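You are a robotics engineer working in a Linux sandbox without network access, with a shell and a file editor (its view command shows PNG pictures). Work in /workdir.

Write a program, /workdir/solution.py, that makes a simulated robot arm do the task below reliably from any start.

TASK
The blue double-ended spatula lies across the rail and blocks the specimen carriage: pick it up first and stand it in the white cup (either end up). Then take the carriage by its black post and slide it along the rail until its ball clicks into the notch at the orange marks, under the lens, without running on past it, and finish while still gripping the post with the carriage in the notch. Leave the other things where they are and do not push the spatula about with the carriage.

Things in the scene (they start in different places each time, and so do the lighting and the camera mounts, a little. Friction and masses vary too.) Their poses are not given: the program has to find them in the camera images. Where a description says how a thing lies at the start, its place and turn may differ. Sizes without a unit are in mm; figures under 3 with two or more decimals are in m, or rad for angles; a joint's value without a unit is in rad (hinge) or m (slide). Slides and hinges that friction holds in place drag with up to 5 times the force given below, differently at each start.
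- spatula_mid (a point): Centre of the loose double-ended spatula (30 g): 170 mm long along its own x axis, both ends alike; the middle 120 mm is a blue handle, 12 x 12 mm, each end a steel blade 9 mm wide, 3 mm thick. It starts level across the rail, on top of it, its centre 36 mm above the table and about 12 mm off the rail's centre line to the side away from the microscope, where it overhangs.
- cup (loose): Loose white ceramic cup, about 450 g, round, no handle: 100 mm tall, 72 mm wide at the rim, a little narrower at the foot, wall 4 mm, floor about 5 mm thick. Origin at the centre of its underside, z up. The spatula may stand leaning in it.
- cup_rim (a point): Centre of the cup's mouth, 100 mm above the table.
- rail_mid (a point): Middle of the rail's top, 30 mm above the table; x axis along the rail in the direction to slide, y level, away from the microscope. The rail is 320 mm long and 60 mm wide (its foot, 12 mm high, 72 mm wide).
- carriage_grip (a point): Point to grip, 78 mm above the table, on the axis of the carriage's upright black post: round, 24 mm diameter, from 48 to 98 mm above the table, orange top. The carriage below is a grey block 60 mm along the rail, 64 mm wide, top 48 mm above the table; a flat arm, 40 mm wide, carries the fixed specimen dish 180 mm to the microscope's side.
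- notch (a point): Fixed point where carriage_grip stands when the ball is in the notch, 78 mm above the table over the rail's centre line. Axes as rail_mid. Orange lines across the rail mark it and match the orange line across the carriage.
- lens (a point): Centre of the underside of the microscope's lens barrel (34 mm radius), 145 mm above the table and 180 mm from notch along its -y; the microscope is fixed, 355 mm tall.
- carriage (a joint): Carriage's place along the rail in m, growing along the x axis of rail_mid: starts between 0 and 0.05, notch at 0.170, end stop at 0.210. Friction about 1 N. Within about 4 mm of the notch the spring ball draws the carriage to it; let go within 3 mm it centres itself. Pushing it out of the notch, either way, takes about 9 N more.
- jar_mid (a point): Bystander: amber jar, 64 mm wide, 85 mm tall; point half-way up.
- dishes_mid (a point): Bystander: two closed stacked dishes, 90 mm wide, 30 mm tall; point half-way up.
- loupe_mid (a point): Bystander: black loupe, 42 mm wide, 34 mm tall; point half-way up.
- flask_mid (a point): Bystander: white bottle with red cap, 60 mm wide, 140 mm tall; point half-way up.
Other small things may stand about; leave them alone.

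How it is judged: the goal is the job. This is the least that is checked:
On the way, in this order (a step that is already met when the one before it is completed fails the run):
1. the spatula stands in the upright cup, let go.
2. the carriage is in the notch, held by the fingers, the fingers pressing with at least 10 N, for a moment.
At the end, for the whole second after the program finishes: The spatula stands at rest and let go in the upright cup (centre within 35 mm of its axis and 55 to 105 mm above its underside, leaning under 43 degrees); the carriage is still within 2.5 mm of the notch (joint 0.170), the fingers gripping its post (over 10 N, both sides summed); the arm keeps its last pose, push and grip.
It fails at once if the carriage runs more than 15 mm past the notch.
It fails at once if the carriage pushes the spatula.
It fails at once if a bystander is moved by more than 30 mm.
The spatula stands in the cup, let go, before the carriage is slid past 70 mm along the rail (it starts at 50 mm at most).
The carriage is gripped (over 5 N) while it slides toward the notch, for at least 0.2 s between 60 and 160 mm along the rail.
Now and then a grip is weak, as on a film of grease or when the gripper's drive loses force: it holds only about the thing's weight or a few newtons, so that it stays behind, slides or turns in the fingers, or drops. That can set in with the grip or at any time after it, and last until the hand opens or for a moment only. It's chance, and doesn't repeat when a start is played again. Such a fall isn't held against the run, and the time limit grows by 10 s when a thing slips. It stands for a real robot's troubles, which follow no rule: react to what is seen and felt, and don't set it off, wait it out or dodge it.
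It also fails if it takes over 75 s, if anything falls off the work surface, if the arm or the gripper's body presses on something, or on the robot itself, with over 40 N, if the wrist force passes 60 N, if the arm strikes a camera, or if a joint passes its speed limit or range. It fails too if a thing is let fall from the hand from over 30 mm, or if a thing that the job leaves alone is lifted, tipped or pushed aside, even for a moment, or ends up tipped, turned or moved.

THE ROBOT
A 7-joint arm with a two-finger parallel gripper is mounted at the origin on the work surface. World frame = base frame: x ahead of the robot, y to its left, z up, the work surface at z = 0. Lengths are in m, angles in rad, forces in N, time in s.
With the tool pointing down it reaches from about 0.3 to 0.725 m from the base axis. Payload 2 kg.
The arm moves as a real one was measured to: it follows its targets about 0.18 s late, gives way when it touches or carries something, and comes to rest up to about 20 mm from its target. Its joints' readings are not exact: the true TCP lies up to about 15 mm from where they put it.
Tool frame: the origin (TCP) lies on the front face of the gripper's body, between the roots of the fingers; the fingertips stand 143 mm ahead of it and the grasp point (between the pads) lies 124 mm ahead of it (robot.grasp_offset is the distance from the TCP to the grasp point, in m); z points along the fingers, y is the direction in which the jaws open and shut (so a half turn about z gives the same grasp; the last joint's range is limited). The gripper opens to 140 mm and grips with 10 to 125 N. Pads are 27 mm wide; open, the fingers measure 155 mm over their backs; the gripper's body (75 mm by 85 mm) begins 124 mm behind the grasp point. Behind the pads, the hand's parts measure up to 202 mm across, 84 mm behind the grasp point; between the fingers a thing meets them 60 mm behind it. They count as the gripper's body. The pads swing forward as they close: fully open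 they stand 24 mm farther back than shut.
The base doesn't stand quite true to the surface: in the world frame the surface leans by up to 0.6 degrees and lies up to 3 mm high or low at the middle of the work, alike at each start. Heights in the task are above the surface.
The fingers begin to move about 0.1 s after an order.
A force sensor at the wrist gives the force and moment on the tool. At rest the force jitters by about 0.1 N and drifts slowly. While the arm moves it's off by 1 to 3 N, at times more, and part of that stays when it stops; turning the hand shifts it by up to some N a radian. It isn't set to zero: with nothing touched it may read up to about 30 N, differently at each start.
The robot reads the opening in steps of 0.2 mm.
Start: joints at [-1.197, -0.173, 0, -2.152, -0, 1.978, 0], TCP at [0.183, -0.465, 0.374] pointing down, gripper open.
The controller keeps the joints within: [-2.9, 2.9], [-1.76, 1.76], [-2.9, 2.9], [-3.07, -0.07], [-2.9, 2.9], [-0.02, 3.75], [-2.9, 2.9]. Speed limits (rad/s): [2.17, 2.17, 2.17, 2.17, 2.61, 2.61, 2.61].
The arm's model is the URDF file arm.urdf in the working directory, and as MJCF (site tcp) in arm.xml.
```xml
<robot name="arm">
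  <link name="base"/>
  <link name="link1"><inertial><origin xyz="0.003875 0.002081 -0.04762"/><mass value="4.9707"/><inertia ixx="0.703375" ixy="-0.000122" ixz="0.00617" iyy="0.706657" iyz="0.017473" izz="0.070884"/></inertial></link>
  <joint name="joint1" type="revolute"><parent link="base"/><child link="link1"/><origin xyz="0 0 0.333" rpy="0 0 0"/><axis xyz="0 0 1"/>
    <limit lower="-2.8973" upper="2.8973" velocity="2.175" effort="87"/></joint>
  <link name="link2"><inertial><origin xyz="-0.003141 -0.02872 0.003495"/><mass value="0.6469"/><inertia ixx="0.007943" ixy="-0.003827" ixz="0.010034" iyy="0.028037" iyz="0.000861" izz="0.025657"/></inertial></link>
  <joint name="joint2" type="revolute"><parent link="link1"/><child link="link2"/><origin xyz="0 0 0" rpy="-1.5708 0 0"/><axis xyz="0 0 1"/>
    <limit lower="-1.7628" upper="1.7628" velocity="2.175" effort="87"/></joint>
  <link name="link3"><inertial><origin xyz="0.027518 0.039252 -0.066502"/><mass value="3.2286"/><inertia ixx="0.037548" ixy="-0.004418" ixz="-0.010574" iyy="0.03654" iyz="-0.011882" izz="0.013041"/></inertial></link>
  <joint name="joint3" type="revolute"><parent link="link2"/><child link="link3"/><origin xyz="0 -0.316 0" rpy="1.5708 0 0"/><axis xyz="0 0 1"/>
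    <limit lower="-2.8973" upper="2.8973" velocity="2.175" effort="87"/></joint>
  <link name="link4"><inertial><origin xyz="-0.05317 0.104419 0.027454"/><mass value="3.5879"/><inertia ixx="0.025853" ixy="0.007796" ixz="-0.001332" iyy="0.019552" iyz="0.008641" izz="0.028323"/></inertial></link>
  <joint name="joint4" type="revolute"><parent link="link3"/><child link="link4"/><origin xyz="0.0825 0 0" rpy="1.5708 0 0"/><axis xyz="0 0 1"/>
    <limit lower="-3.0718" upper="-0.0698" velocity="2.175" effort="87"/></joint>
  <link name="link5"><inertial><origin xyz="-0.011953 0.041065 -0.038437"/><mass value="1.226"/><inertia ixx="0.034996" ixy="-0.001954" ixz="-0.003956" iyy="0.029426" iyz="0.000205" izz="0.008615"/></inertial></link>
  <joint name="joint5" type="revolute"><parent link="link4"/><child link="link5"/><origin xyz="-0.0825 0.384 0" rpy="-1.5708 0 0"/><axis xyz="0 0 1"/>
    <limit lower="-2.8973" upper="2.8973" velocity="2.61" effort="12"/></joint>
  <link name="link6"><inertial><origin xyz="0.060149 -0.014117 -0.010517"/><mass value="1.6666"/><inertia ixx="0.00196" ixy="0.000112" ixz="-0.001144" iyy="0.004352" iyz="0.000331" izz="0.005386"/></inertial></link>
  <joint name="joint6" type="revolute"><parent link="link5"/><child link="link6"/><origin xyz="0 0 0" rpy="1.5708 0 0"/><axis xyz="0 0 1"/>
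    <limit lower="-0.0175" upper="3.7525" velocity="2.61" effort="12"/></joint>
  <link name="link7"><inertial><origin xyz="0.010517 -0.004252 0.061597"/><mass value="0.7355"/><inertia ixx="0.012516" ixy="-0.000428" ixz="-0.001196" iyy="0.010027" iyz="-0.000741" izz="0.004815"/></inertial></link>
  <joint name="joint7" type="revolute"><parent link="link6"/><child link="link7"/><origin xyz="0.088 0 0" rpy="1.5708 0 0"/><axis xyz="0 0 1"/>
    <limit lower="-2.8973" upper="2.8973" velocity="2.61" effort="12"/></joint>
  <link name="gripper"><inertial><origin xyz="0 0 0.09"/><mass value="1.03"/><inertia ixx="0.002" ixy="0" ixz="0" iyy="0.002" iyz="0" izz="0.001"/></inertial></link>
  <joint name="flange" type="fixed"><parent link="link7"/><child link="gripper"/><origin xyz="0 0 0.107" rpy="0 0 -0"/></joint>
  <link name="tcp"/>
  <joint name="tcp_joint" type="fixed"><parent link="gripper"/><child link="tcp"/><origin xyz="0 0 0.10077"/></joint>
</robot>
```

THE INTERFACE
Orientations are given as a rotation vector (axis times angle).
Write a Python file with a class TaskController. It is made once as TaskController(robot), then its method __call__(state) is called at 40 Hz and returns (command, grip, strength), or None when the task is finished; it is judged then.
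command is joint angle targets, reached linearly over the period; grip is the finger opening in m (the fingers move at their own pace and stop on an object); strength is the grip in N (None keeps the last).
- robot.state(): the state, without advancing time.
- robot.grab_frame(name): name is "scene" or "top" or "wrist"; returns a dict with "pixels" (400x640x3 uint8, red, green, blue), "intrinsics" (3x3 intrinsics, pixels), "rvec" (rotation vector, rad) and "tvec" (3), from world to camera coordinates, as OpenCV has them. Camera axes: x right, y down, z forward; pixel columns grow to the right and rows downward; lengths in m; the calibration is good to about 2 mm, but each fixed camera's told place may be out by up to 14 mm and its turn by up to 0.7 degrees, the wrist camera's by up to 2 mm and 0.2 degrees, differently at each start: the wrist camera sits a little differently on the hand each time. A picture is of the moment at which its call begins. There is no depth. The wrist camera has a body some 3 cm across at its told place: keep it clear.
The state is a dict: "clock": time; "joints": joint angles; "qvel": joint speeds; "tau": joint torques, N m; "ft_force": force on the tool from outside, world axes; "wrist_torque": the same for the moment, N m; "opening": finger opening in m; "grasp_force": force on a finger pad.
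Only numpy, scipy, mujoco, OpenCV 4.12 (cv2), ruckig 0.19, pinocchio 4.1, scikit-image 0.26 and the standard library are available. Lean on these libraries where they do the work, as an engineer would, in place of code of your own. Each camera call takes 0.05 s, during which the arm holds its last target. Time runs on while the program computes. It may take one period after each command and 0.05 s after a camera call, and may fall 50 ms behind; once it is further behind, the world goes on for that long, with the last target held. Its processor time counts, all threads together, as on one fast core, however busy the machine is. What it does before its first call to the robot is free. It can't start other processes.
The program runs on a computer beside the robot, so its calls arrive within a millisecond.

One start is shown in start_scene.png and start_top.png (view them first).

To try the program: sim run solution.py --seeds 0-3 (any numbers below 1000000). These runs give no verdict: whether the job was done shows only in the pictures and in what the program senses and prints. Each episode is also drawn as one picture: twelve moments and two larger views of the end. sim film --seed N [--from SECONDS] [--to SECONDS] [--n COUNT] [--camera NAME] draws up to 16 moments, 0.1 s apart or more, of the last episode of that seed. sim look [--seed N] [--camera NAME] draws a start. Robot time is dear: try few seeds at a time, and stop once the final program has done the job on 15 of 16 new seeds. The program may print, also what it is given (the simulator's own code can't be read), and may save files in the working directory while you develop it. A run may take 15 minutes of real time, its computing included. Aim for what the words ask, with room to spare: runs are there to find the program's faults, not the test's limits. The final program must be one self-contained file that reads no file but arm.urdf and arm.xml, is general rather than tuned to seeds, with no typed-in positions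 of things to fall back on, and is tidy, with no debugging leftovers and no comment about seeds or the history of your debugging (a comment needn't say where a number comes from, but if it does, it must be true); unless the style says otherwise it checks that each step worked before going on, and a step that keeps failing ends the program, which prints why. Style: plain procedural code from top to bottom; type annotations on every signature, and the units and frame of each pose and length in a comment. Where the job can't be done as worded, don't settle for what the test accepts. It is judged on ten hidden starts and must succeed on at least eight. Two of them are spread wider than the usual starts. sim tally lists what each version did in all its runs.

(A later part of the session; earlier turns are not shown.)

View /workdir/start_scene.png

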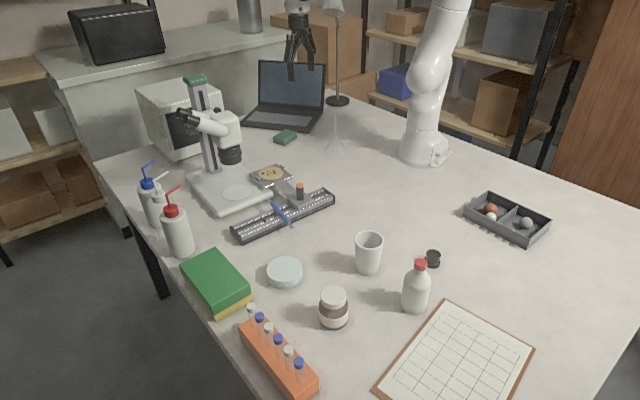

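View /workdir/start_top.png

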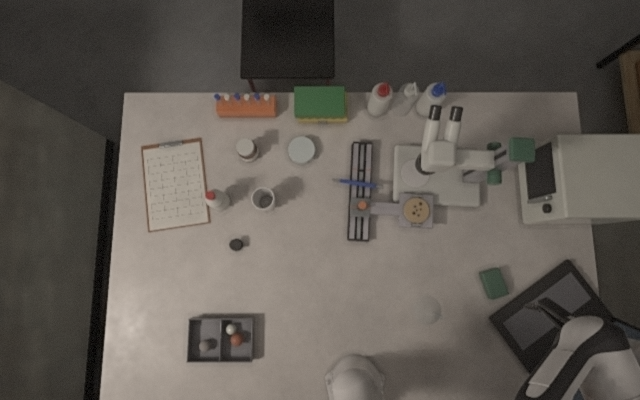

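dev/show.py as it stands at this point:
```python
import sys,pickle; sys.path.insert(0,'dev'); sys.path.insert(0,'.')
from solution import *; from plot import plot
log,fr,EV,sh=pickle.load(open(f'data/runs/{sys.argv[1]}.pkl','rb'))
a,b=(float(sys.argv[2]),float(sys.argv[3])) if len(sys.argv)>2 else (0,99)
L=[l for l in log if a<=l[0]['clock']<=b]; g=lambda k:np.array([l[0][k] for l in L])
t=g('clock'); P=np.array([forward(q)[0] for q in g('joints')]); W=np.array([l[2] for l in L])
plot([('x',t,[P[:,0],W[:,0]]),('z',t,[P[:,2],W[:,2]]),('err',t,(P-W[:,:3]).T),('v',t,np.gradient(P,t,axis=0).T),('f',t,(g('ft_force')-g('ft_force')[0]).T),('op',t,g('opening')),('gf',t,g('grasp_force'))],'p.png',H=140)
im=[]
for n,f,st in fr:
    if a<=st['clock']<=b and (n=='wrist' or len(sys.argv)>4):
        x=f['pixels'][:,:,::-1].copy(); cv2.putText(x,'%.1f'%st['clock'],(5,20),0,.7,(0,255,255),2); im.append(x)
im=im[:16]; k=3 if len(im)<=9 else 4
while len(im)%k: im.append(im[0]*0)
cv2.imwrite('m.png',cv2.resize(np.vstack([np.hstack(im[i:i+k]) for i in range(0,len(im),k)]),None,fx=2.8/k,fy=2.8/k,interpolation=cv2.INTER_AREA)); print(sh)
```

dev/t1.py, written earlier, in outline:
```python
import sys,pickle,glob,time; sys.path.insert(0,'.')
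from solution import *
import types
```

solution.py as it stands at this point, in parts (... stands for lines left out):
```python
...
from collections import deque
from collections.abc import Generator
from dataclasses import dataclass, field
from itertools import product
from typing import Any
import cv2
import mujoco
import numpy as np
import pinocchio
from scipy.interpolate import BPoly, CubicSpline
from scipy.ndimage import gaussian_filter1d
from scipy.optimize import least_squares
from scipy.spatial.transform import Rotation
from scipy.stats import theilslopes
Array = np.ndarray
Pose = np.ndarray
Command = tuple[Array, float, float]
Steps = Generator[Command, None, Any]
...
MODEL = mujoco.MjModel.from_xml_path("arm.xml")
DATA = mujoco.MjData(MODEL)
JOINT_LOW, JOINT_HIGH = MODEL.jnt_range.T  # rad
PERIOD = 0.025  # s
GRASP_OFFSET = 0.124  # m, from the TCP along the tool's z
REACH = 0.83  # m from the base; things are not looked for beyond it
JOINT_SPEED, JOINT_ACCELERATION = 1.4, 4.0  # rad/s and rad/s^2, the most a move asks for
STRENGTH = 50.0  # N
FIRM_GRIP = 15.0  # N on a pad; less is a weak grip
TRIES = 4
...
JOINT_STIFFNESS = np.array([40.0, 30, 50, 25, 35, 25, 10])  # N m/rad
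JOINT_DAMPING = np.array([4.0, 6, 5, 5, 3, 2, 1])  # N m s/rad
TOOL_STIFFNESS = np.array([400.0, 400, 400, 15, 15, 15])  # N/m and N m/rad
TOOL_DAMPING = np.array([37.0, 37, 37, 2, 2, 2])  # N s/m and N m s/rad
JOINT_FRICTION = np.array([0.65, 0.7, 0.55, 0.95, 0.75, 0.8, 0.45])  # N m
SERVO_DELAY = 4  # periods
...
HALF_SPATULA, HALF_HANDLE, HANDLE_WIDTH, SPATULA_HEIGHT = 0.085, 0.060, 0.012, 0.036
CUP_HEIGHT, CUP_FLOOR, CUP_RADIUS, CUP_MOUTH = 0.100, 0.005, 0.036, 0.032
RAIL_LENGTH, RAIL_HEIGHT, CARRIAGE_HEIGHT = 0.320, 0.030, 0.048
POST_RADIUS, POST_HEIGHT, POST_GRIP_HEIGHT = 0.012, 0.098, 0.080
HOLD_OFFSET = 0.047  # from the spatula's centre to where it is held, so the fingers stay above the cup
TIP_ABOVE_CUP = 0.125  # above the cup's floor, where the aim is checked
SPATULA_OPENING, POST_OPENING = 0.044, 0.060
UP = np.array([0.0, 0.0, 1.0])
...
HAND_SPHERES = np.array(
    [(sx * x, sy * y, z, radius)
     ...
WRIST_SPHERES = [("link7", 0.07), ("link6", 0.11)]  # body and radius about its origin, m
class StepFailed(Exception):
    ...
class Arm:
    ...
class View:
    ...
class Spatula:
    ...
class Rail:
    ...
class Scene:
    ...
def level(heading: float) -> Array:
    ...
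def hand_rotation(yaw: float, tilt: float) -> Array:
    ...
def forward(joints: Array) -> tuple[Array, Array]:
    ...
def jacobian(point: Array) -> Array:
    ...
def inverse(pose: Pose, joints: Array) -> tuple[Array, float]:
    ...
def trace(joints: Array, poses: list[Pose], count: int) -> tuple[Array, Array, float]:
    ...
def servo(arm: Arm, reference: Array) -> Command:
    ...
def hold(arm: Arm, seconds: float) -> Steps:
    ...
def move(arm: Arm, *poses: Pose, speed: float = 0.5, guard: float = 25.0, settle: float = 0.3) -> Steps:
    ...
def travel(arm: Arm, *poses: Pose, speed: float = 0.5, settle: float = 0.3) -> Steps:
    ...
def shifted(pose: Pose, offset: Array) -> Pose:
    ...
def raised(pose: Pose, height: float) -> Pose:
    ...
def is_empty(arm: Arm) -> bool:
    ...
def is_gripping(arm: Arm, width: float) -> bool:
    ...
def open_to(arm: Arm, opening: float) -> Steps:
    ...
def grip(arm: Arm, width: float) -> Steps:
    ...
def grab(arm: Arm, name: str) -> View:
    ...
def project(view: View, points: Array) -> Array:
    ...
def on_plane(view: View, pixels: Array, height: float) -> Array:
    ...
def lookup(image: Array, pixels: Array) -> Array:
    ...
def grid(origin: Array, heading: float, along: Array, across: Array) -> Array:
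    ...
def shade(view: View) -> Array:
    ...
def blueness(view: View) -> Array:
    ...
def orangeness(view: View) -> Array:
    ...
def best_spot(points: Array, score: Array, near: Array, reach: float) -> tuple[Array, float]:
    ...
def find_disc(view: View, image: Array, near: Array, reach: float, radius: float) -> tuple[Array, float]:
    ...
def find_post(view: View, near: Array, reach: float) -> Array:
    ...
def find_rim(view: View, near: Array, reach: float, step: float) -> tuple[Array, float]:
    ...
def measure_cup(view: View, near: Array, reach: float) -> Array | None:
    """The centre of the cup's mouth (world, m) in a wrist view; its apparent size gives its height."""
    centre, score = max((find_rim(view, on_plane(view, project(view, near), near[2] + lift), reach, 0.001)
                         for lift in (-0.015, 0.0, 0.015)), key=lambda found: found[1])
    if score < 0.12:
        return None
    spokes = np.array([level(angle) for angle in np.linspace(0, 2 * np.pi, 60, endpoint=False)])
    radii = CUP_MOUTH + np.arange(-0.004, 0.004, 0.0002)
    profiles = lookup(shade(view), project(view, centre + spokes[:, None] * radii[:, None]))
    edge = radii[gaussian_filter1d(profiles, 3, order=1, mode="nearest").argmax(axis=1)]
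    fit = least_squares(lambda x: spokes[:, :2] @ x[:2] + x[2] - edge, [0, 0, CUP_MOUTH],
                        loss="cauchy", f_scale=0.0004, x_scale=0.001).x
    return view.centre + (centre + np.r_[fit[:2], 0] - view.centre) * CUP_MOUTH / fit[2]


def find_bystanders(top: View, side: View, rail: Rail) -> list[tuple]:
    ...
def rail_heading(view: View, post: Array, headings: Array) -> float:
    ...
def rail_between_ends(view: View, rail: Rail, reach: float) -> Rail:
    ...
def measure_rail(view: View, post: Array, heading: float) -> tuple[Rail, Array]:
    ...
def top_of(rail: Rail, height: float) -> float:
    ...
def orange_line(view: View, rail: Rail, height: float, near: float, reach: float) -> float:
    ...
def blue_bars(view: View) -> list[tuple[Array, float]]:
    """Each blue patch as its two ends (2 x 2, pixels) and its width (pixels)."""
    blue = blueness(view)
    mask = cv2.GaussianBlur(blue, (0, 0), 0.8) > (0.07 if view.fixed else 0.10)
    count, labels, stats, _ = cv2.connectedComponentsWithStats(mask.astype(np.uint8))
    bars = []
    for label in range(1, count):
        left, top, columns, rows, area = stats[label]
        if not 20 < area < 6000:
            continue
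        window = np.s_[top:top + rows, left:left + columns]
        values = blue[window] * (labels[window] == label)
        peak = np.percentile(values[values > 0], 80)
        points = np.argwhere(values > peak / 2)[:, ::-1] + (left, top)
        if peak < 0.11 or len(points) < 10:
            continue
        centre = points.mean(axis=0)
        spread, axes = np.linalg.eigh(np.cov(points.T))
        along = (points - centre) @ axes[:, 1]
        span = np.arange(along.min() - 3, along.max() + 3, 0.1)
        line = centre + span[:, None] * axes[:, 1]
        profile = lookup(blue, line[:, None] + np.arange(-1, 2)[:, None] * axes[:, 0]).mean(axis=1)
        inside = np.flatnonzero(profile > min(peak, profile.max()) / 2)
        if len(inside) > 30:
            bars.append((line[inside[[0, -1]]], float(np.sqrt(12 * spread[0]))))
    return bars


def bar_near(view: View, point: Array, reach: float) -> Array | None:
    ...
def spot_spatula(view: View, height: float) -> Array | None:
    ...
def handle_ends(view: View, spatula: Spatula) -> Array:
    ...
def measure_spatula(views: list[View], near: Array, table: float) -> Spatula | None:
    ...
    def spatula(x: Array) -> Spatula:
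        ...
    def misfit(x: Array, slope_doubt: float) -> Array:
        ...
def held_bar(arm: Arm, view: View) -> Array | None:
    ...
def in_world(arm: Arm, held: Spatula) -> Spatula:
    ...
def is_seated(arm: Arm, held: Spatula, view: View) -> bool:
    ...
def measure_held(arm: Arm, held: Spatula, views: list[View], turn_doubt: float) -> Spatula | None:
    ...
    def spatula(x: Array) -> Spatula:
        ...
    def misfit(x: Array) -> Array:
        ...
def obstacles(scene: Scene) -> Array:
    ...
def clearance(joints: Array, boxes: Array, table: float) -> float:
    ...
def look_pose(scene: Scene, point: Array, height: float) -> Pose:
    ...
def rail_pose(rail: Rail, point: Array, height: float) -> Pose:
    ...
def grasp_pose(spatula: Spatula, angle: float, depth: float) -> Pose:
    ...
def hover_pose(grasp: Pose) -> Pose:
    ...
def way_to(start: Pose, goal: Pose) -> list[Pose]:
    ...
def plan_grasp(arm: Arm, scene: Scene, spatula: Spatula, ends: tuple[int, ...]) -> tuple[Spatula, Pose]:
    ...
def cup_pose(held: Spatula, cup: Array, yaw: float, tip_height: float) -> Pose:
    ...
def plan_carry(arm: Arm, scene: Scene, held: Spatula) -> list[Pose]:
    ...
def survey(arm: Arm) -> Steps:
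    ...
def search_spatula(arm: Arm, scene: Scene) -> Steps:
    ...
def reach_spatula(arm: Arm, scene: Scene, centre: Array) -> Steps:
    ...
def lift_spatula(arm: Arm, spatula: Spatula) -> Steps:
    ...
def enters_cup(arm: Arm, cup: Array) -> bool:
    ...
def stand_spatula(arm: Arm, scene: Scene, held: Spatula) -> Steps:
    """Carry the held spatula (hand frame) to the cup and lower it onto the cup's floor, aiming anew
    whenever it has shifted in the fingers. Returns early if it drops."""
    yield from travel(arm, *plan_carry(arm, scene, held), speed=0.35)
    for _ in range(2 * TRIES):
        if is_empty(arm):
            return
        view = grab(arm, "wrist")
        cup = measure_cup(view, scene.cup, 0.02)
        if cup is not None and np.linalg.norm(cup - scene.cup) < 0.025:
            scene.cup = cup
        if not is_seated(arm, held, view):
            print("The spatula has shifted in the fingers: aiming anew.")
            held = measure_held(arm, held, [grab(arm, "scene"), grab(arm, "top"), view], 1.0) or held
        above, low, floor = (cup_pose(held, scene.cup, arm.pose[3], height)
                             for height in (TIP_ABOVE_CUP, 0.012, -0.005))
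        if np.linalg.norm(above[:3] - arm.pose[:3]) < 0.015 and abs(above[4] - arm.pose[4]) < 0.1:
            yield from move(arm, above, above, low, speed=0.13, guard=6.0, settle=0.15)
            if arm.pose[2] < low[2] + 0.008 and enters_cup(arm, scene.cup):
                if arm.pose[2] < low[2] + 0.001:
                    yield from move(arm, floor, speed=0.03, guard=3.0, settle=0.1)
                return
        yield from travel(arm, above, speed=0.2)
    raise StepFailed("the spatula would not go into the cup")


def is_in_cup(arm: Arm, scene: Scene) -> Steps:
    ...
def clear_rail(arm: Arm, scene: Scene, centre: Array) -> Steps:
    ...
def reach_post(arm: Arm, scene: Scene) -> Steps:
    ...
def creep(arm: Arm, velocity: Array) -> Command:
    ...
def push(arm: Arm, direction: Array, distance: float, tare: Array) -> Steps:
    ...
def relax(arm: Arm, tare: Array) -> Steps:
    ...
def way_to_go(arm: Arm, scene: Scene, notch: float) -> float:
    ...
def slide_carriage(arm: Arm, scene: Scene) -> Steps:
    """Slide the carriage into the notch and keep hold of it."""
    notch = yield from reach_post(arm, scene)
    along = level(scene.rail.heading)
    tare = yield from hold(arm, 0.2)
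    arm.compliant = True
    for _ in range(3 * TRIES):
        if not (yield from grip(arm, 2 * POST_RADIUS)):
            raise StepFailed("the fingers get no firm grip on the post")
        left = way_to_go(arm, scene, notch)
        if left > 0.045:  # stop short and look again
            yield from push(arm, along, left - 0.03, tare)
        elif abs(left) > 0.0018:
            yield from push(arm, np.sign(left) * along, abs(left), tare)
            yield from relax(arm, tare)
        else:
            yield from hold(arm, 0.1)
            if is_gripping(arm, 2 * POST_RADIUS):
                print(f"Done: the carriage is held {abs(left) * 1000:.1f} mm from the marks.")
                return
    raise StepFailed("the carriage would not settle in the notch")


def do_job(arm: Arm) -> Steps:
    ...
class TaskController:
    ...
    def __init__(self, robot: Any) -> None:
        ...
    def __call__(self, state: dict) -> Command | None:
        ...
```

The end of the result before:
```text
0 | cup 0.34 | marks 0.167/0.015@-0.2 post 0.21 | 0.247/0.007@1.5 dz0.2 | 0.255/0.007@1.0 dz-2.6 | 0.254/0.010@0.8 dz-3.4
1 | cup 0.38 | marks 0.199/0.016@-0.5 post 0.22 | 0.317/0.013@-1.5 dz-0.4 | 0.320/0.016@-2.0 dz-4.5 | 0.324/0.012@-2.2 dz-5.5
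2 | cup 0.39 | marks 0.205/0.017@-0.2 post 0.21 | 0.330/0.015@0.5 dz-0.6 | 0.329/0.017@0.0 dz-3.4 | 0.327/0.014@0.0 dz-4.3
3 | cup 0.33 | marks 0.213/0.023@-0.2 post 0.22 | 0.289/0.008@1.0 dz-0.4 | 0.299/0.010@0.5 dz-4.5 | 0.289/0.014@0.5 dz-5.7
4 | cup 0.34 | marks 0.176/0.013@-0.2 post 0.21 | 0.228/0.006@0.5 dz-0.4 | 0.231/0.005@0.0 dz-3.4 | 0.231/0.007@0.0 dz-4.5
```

```bash
cd /workdir; python - <<'E'
s=open('solution.py').read()
def rep(a,b):
    global s
    assert s.count(a)==1,(s.count(a),a); s=s.replace(a,b)
rep('''    """Each blue patch as its two ends (2 x 2, pixels) and its width (pixels)."""''','''    """Each blue patch seen against the work area, as its two ends (2 x 2) and its width, in pixels."""''')
rep('''    count, labels, stats''','''    behind = on_plane(view, np.argwhere(mask)[:, ::-1].astype(float), 0.0)
    mask[mask] = (np.linalg.norm(behind, axis=1) < REACH + 0.15) & ((behind - view.centre) @ view.matrix[2] > 0)
    count, labels, stats''')
rep('''    if score < 0.12:
        return None
''','')
rep('''    profiles = lookup(shade(view), project(view, centre + spokes[:, None] * radii[:, None]))
''','''    pixels = project(view, centre + spokes[:, None] * radii[:, None])
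    if score < 0.12 or pixels.min() < 0:
        return None
    profiles = lookup(shade(view), pixels)
''')
rep("np.linalg.norm(cup - scene.cup) < 0.025","np.linalg.norm(cup - scene.cup) < 0.018")
rep("0.012, -0.005))","0.012, -0.008))")
rep("abs(left) > 0.0018","abs(left) > 0.0022")
open('solution.py','w').write(s)
E
cat dev/wrap.py > dev/fault.py; cat >> dev/fault.py <<'E'

MODE=open('dev/mode.txt').read().split()
Base=TaskController
class TaskController(Base):
    """mode: trigger-event delay opening duration grease"""
    t0=None; over=False
    def active(s,t): return s.t0 is not None and not s.over and s.t0<=t<s.t0+float(MODE[3])
    def __call__(s,st):
        if s.active(st['clock']-.1) and MODE[4]=='1' and getattr(s,'has',True):
            st=dict(st,grasp_force=50.,opening=.0098)
        return Base.__call__(s,st)
    def hook(s,st,c):
        if s.t0 is None and any(MODE[0] in e for e in EV): s.t0=st['clock']+float(MODE[1]); print('FAULT at',s.t0)
        if s.active(st['clock']):
            if c[1]>0: s.over=True
            else: return c[0],float(MODE[2]),c[2]
        return c
E
echo "plan_carry 1.5 0.02 0.5 0" > dev/mode.txt; sim run dev/fault.py --seeds 2,3 | grep -v bystanders
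```

```text
seed 2: ran (49.25 s, 0.8 s of it while the program computed)
  peaks (forces smoothed over 0.04 s; joint_speed as a share of its limit): {'wrist_N': 8.25, 'joint_speed': 0.64}
  printed:
      4.7 measure_cup -> [0.6563 0.2351 0.1033]
      6.2 measure_rail -> (([ 0.5338 -0.0581  0.035 ], -0.0981), [ 0.447  -0.0498  0.103 ])
      6.2 measure_spatula -> ([ 0.5654 -0.0475  0.041 ], [0.2014 0.9795 0.0002])
      6.2 plan_grasp -> (([ 0.5654 -0.0475  0.041 ], [-0.2014 -0.9795 -0.0002]), [ 0.5753  0.0008  0.0443  1.368  -0.6107])
      8.4 measure_spatula -> ([ 0.5654 -0.0464  0.0368], [0.2001 0.9798 0.0011])
      8.4 plan_grasp -> (([ 0.5654 -0.0464  0.0368], [-0.2001 -0.9798 -0.0011]), [ 0.5752  0.0019  0.0401  1.3693 -0.6098])
     11.3 measure_held -> ([-0.0378  0.0003  0.0306], [-0.8186  0.      0.5744])
    FAULT at 13.3833
     11.9 is_seated -> True
     11.9 plan_carry -> ([0.5752 0.0019 0.2854 1.3693 0.    ], [0.6705 0.2657 0.2854 1.1293 0.    ], [0.6705 0.2657 0.2654 1.1293 0.7854])
    The spatula is not in the cup.
     16.3-19.6 is_in_cup -> False
     19.6-21.2 search_spatula -> [0.5446 0.0779 0.025 ]
     21.2 measure_spatula -> ([0.5476 0.0779 0.0098], [0.5526 0.8216 0.1398])
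     21.2 plan_grasp -> (([0.5476 0.0779 0.0098], [-0.5526 -0.8216 -0.1398]), [ 0.5751  0.1187  0.0217  0.9787 -0.4706])
     23.3 measure_spatula -> ([0.5474 0.0773 0.005 ], [0.5646 0.8254 0.0008])
     23.3 plan_grasp -> (([0.5474 0.0773 0.005 ], [-0.5646 -0.8254 -0.0008]), [ 0.5766  0.1199  0.0225  0.9708 -0.261 ])
     26.3 measure_held -> ([-0.0466 -0.0012  0.0333], [-0.9682  0.      0.2502])
     26.9 is_seated -> True
     26.9 plan_carry -> ([0.5766 0.1199 0.2928 0.9708 0.    ], [0.6701 0.2613 0.2928 1.1293 0.    ], [0.6701 0.2613 0.2728 1.1293 1.091 ])
    The spatula has shifted in the fingers: aiming anew.
     30.7 measure_cup -> None
     30.7 is_seated -> False
     30.7 measure_held -> ([-0.039  -0.0007  0.0326], [-0.9553  0.      0.2957])
     32.9 enters_cup -> True
     34.0 GUARD 3.0 at [0.6572 0.2353 0.1431 1.1293 1.0437] short by [-0.001  -0.0021 -0.01  ]
     35.3-38.1 is_in_cup -> True
     40.1 measure_rail -> (([ 0.5322 -0.0583  0.037 ], -0.0929), [ 0.4451 -0.0503  0.105 ])
     38.1-41.6 reach_post -> 0.0687
     42.3 way_to_go -> 0.1557
     45.4 way_to_go -> 0.0306
     47.7 way_to_go -> 0.0008
    Done: the carriage is held 0.8 mm from the marks.
    saved run 5
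seed 3: ran (62.78 s, 0.72 s of it while the program computed)
  peaks (forces smoothed over 0.04 s; joint_speed as a share of its limit): {'wrist_N': 7.64, 'joint_speed': 0.64}
  printed:
      4.4 measure_cup -> [0.5583 0.1663 0.1032]
      6.0 measure_rail -> (([ 0.5661 -0.1254  0.0369], 0.1755), [ 0.4991 -0.1368  0.1049])
      6.0 measure_spatula -> ([ 0.5841 -0.1113  0.042 ], [-0.0944  0.9955  0.0002])
      6.0 plan_grasp -> (([ 0.5841 -0.1113  0.042 ], [ 0.0944 -0.9955 -0.0002]), [ 0.5795 -0.0622  0.0453  1.6653 -0.6107])
      8.1 measure_spatula -> ([ 0.5846 -0.1066  0.0399], [-0.0964  0.9953  0.0007])
      8.1 plan_grasp -> (([ 0.5846 -0.1066  0.0399], [ 0.0964 -0.9953 -0.0007]), [ 0.5798 -0.0575  0.0432  1.6674 -0.6102])
     11.0 measure_held -> ([-0.0373  0.001   0.0306], [-0.818   0.      0.5752])
    FAULT at 13.1167
     11.6 is_seated -> True
     11.6 plan_carry -> ([ 0.5798 -0.0575  0.2849  1.6674  0.    ], [0.5564 0.1995 0.2849 1.5984 0.    ], [0.5564 0.1995 0.2649 1.5984 0.7854])
    The spatula is not in the cup.
     15.7-17.9 is_in_cup -> False
     17.9-19.3 search_spatula -> [ 0.5436 -0.0263  0.0269]
     19.3 measure_spatula -> ([ 0.5481 -0.0261  0.0129], [ 0.9597 -0.2811  0.0002])
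     19.3 plan_grasp -> (([ 0.5481 -0.0261  0.0129], [-0.9597  0.2811 -0.0002]), [ 0.5977 -0.0406  0.0303 -0.285  -0.2616])
     22.5 measure_spatula -> ([ 0.5472 -0.0299  0.0092], [ 0.9602 -0.2795  0.0007])
     22.5 plan_grasp -> (([ 0.5472 -0.0299  0.0092], [-0.9602  0.2795 -0.0007]), [ 0.5968 -0.0443  0.0266 -0.2833 -0.2611])
     25.5 measure_held -> ([-0.0463  0.0011  0.0311], [-0.9656  0.      0.26  ])
    The spatula did not come along.
     27.6-30.7 search_spatula -> [ 0.5491 -0.032   0.0269]
     30.7 measure_spatula -> ([ 0.5483 -0.0267  0.013 ], [ 0.9609 -0.2768  0.0003])
     30.7 plan_grasp -> (([ 0.5483 -0.0267  0.013 ], [-0.9609  0.2768 -0.0003]), [ 0.5979 -0.041   0.0304 -0.2805 -0.2615])
     34.0 measure_spatula -> ([ 0.547 -0.03   0.009], [ 0.9608 -0.2773  0.0007])
     34.0 plan_grasp -> (([ 0.547 -0.03   0.009], [-0.9608  0.2773 -0.0007]), [ 0.5967 -0.0443  0.0264 -0.281  -0.2611])
     37.0 measure_held -> ([-0.0462  0.001   0.0311], [-0.9657  0.      0.2598])
     37.6 is_seated -> True
     37.6 plan_carry -> ([ 0.5967 -0.0443  0.2914 -0.281   0.    ], [ 0.5869  0.1519  0.2914 -0.496   0.    ], [ 0.5869  0.1519  0.2714 -0.496   1.081 ])
    The spatula has shifted in the fingers: aiming anew.
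     41.7 measure_cup -> None
     41.7 is_seated -> False
     41.7 measure_held -> ([-0.0427  0.0011  0.0315], [-0.963   0.      0.2695])
     43.9 enters_cup -> True
     44.9 GUARD 3.0 at [ 0.5605  0.1664  0.1448 -0.496   1.071 ] short by [-0.0019  0.001  -0.0093]
     46.2-51.9 is_in_cup -> True
     54.0 measure_rail -> (([ 0.5643 -0.126   0.0375], 0.1770), [ 0.4972 -0.138   0.1055])
     51.9-55.4 reach_post -> 0.0690
     56.1 way_to_go -> 0.1371
     59.0 way_to_go -> 0.0304
     61.3 way_to_go -> 0.0008
    Done: the carriage is held 0.8 mm from the marks.
    saved run 6
seed 2 drawn, picture: /workdir/pics/film_9_2.png
seed 3 drawn, picture: /workdir/pics/film_9_3.png
2 run
```

```bash
cd /workdir; python dev/show.py 6 17 52
```

View /workdir/m.png

View /workdir/p.png

View /workdir/pics/film_9_3.png

```text
{'top': array([0.00767763, 0.00266605, 0.00068744]), 'scene': array([ 0.0043505 , -0.010115  ,  0.00970067])}
```

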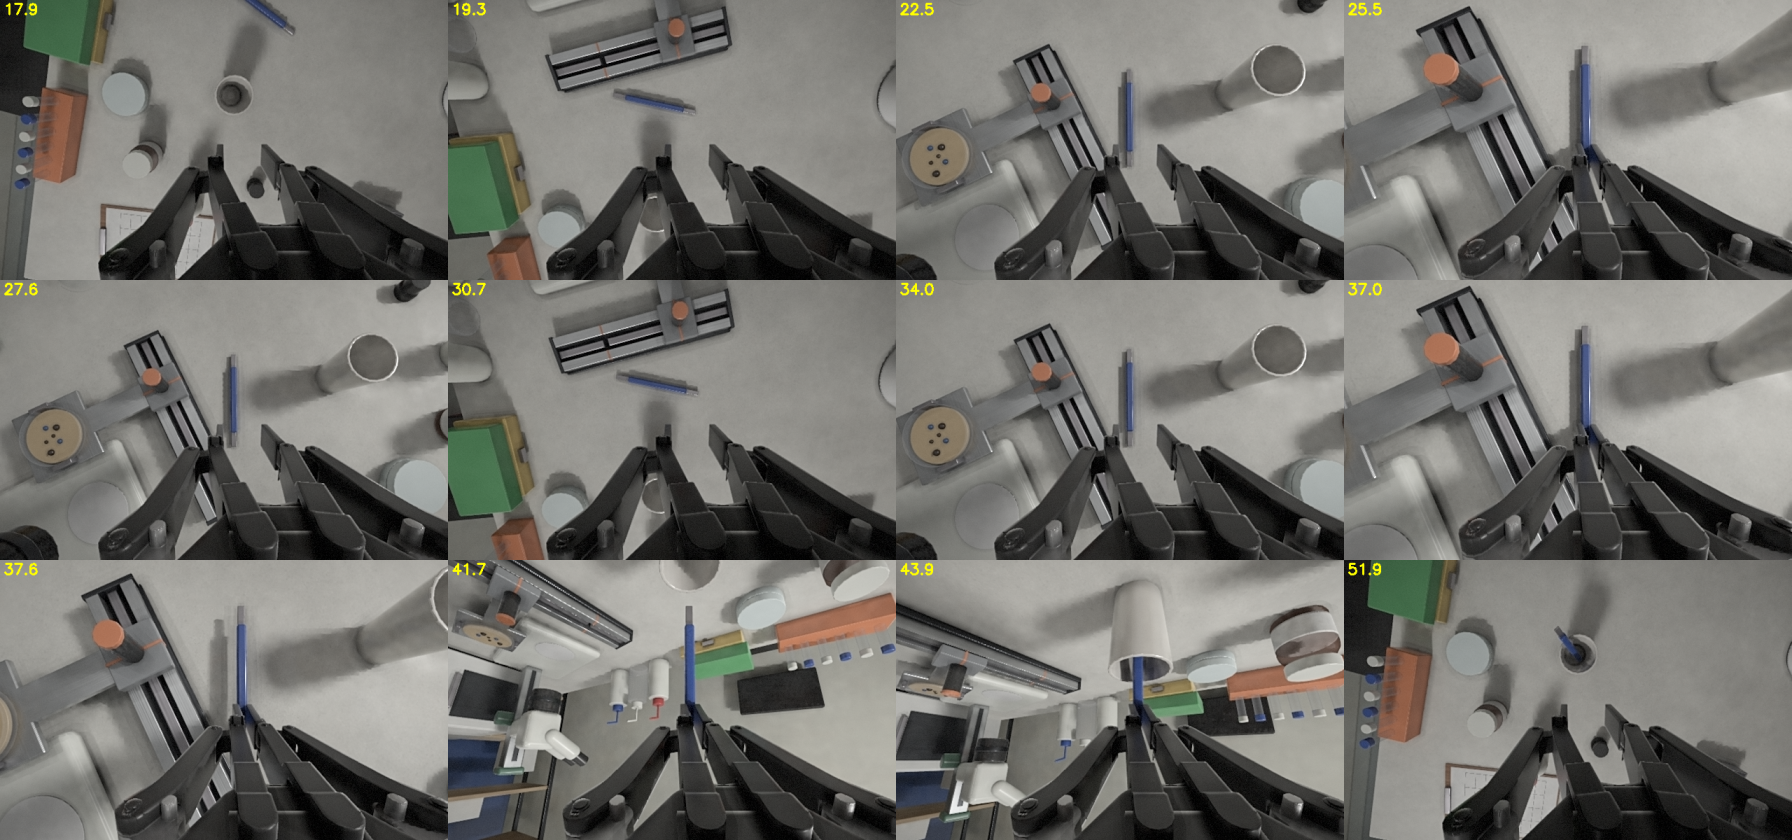

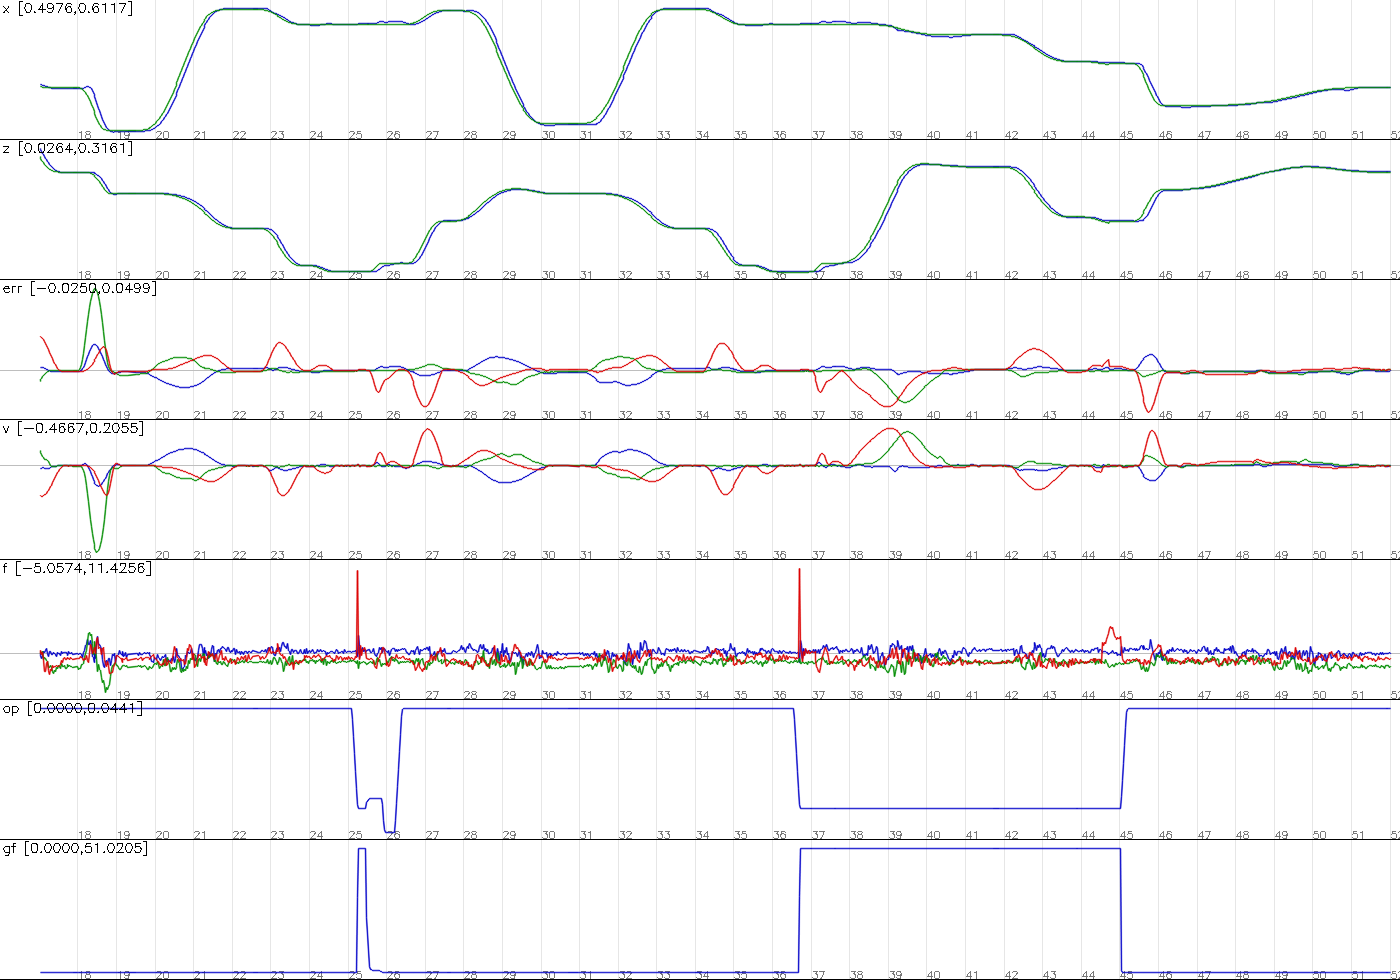

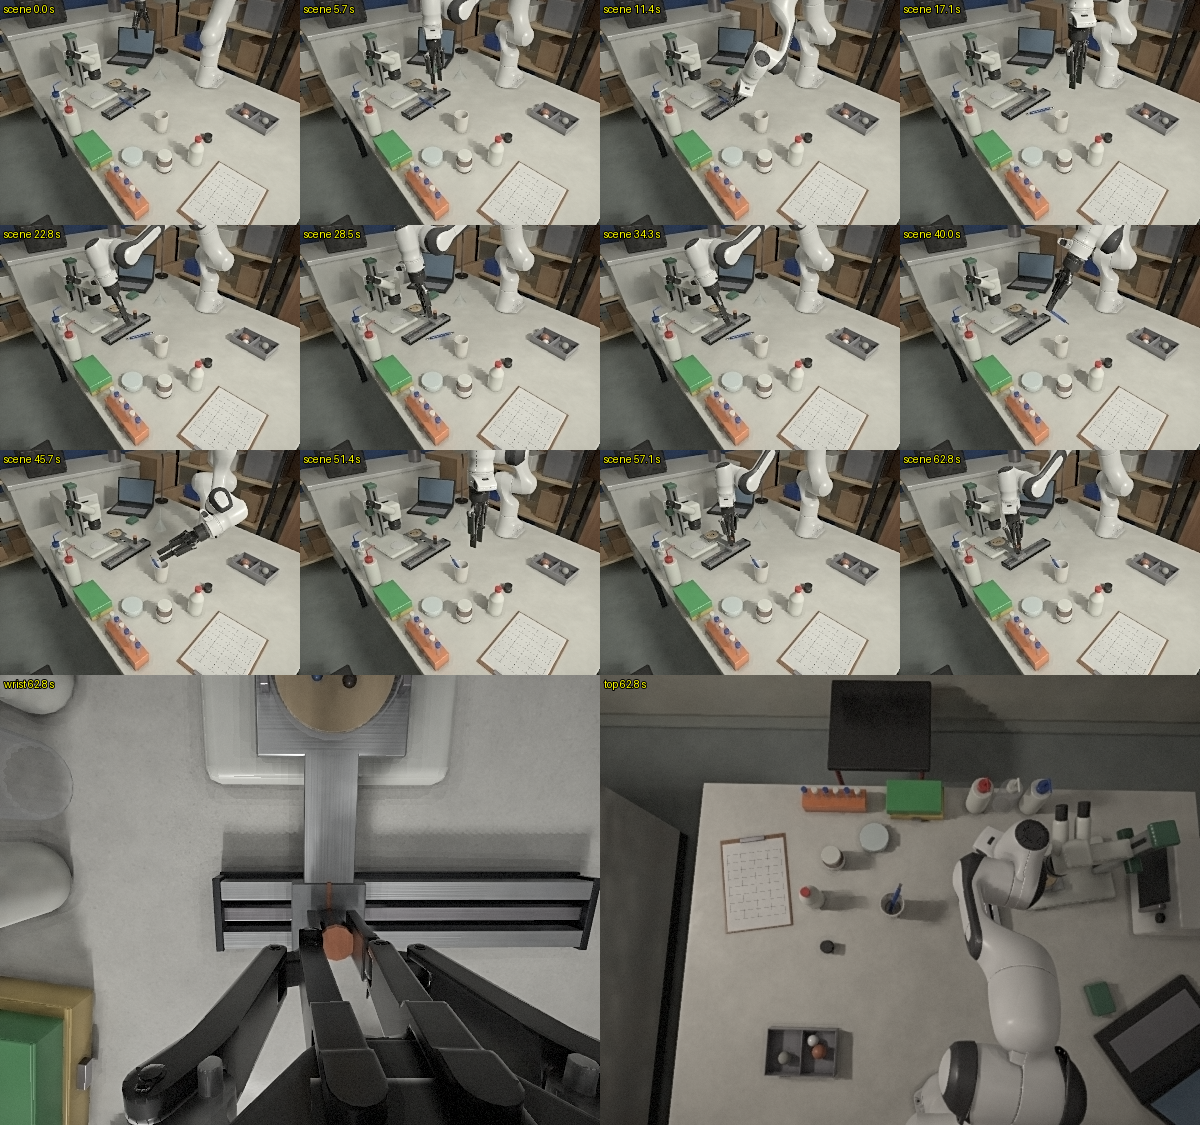

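```bash
cd /workdir; python - <<'E'
s=open('solution.py').read()
def rep(a,b):
    global s
    assert s.count(a)==1,(s.count(a),a); s=s.replace(a,b)
rep('''    """Each blue patch seen against the work area, as its two ends (2 x 2) and its width, in pixels."""''','''    """Each blue patch of moderate size, as its two ends (2 x 2) and its width, in pixels."""''')
rep('''    behind = on_plane(view, np.argwhere(mask)[:, ::-1].astype(float), 0.0)
    mask[mask] = (np.linalg.norm(behind, axis=1) < REACH + 0.15) & ((behind - view.centre) @ view.matrix[2] > 0)
''','')
rep("TRIES = 4","TRIES = 5")
open('solution.py','w').write(s)
E
cat > dev/t5.py <<'E'
import sys,re; sys.path.insert(0,'dev')
from t1 import *
log,fr,EV,sh=pickle.load(open('data/runs/6.pkl','rb'))
l=[l for l in log if l[0]['clock']>46.2][0]; e=[l for l in log if l[0]['clock']>51.8][0]
q=inverse(l[2],l[0]['joints'])[0]
c,p,m=trace(q,[l[2],*way_to(l[2],e[2])],25); print(m); print(np.hstack([c[:,3:],p]).round(2))
E
python dev/t5.py; echo "plan_carry 0.7 0.0119 99 1" > dev/mode.txt; sim run dev/fault.py --seeds 4,5 | grep -v bystanders
```

```text
0.5446629813776194
[[-0.5   1.07  0.78 -0.12 -0.   -2.53 -1.41  2.13  2.28]
 [-0.48  0.94  0.71 -0.19 -0.   -2.51 -1.28  2.24  2.1 ]
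 [-0.45  0.82  0.64 -0.24 -0.   -2.5  -1.13  2.34  1.89]
 [-0.39  0.72  0.58 -0.28  0.   -2.49 -0.96  2.42  1.66]
 [-0.32  0.62  0.52 -0.3   0.   -2.48 -0.77  2.47  1.4 ]
 [-0.23  0.53  0.48 -0.31  0.   -2.46 -0.58  2.49  1.12]
 [-0.13  0.45  0.45 -0.3  -0.   -2.43 -0.39  2.47  0.85]
 [-0.01  0.38  0.42 -0.28 -0.   -2.38 -0.24  2.43  0.59]
 [ 0.11  0.32  0.4  -0.25  0.   -2.31 -0.13  2.36  0.36]
 [ 0.25  0.26  0.38 -0.21  0.   -2.25 -0.05  2.29  0.16]
 [ 0.39  0.21  0.37 -0.17  0.   -2.18  0.01  2.22 -0.03]
 [ 0.54  0.17  0.36 -0.13  0.   -2.11  0.04  2.15 -0.19]
 [ 0.68  0.13  0.36 -0.09  0.   -2.04  0.05  2.08 -0.35]
 [ 0.83  0.1   0.36 -0.05  0.   -1.99  0.05  2.03 -0.49]
 [ 0.97  0.08  0.36 -0.02  0.   -1.94  0.05  1.98 -0.63]
 [ 1.11  0.06  0.37  0.01  0.   -1.9   0.04  1.95 -0.76]
 [ 1.25  0.04  0.38  0.03  0.   -1.87  0.03  1.92 -0.88]
 [ 1.38  0.03  0.38  0.05  0.   -1.85  0.02  1.91 -1.  ]
 [ 1.49  0.02  0.39  0.06  0.   -1.83  0.02  1.9  -1.11]
 [ 1.6   0.01  0.4   0.07  0.   -1.82  0.01  1.89 -1.2 ]
 [ 1.69  0.    0.4   0.07  0.   -1.82  0.01  1.89 -1.29]
 [ 1.76  0.    0.41  0.08  0.   -1.82  0.    1.89 -1.35]
 [ 1.81  0.    0.41  0.08  0.   -1.82  0.    1.9  -1.41]
 [ 1.85  0.    0.41  0.08  0.   -1.82  0.    1.9  -1.44]
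 [ 1.86 -0.    0.41  0.09  0.   -1.82 -0.    1.91 -1.45]]
seed 4: ran (32.18 s, 0.41 s of it while the program computed)
  peaks (forces smoothed over 0.04 s; joint_speed as a share of its limit): {'wrist_N': 6.36, 'joint_speed': 0.65}
  printed:
      4.5 measure_cup -> [0.622  0.205  0.1023]
      6.2 measure_rail -> (([ 0.5943 -0.1036  0.0345], -0.1143), [ 0.5322 -0.0963  0.1025])
      6.2 measure_spatula -> ([ 0.6256 -0.0963  0.0415], [ 0.1911  0.9816 -0.0001])
      6.2 plan_grasp -> (([ 0.6256 -0.0963  0.0415], [-0.1911 -0.9816  0.0001]), [ 0.635  -0.0479  0.0448  1.3785 -0.6109])
      8.2 measure_spatula -> ([ 0.6247 -0.0975  0.0374], [0.188  0.9822 0.0013])
      8.2 plan_grasp -> (([ 0.6247 -0.0975  0.0374], [-0.188  -0.9822 -0.0013]), [ 0.6339 -0.0491  0.0407  1.3817 -0.6096])
     11.1 measure_held -> ([-0.0368  0.0009  0.0304], [-0.8179  0.      0.5753])
    FAULT at 12.383299999999998
     11.7 is_seated -> True
     11.7 plan_carry -> ([ 0.6339 -0.0491  0.2835  1.3817  0.    ], [0.6278 0.2375 0.2835 1.3656 0.    ], [0.6278 0.2375 0.2635 1.3656 0.7854])
     14.6 measure_cup -> [0.6192 0.2016 0.1001]
     14.6 is_seated -> True
     16.7 enters_cup -> True
     18.1 GUARD 3.0 at [0.6204 0.2116 0.1298 1.3656 0.7854] short by [-0.0001 -0.0002 -0.0014]
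     19.5-21.5 is_in_cup -> True
     23.5 measure_rail -> (([ 0.5925 -0.1038  0.0355], -0.1096), [ 0.5293 -0.0975  0.1035])
     21.5-25.0 reach_post -> 0.0686
     25.7 way_to_go -> 0.1313
     28.4 way_to_go -> 0.0303
     30.7 way_to_go -> 0.0010
    Done: the carriage is held 1.0 mm from the marks.
    saved run 7
seed 5: ran (33.44 s, 0.79 s of it while the program computed)
  peaks (forces smoothed over 0.04 s; joint_speed as a share of its limit): {'wrist_N': 6.23, 'joint_speed': 0.65}
  printed:
      5.4 measure_cup -> [0.5276 0.3054 0.1009]
      6.6 measure_rail -> (([0.5649 0.0827 0.0351], -0.1224), [0.468  0.0946 0.1031])
      6.6 measure_spatula -> ([0.5853 0.0911 0.0412], [0.2306 0.973  0.0002])
      6.6 plan_grasp -> (([0.5853 0.0911 0.0412], [-0.2306 -0.973  -0.0002]), [ 0.5967  0.1391  0.0445  1.3381 -0.6107])
      9.1 measure_spatula -> ([0.5842 0.0914 0.0398], [0.2282 0.9736 0.0008])
      9.1 plan_grasp -> (([0.5842 0.0914 0.0398], [-0.2282 -0.9736 -0.0008]), [ 0.5955  0.1394  0.0431  1.3406 -0.61  ])
     11.9 measure_held -> ([-0.0384  0.0007  0.031 ], [-0.8179  0.      0.5754])
    FAULT at 13.2167
     12.5 is_seated -> True
     12.5 plan_carry -> ([0.5955 0.1394 0.2837 1.3406 0.    ], [0.5357 0.3381 0.2837 1.3101 0.    ], [0.5357 0.3381 0.2637 1.3101 0.7854])
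     15.4 measure_cup -> [0.525  0.3028 0.099 ]
     15.4 is_seated -> True
     17.4 enters_cup -> True
     18.7 GUARD 3.0 at [0.5272 0.3139 0.133  1.3101 0.7854] short by [-0.0002 -0.0007 -0.0042]
     20.0-22.4 is_in_cup -> True
     24.1 measure_rail -> (([0.5635 0.0826 0.0366], -0.1163), [0.4661 0.0932 0.1046])
     22.4-25.6 reach_post -> 0.0685
     26.3 way_to_go -> 0.1655
     29.6 way_to_go -> 0.0312
     32.0 way_to_go -> 0.0011
    Done: the carriage is held 1.1 mm from the marks.
    saved run 8
seed 4 drawn, picture: /workdir/pics/film_11_4.png
seed 5 drawn, picture: /workdir/pics/film_11_5.png
2 run
```

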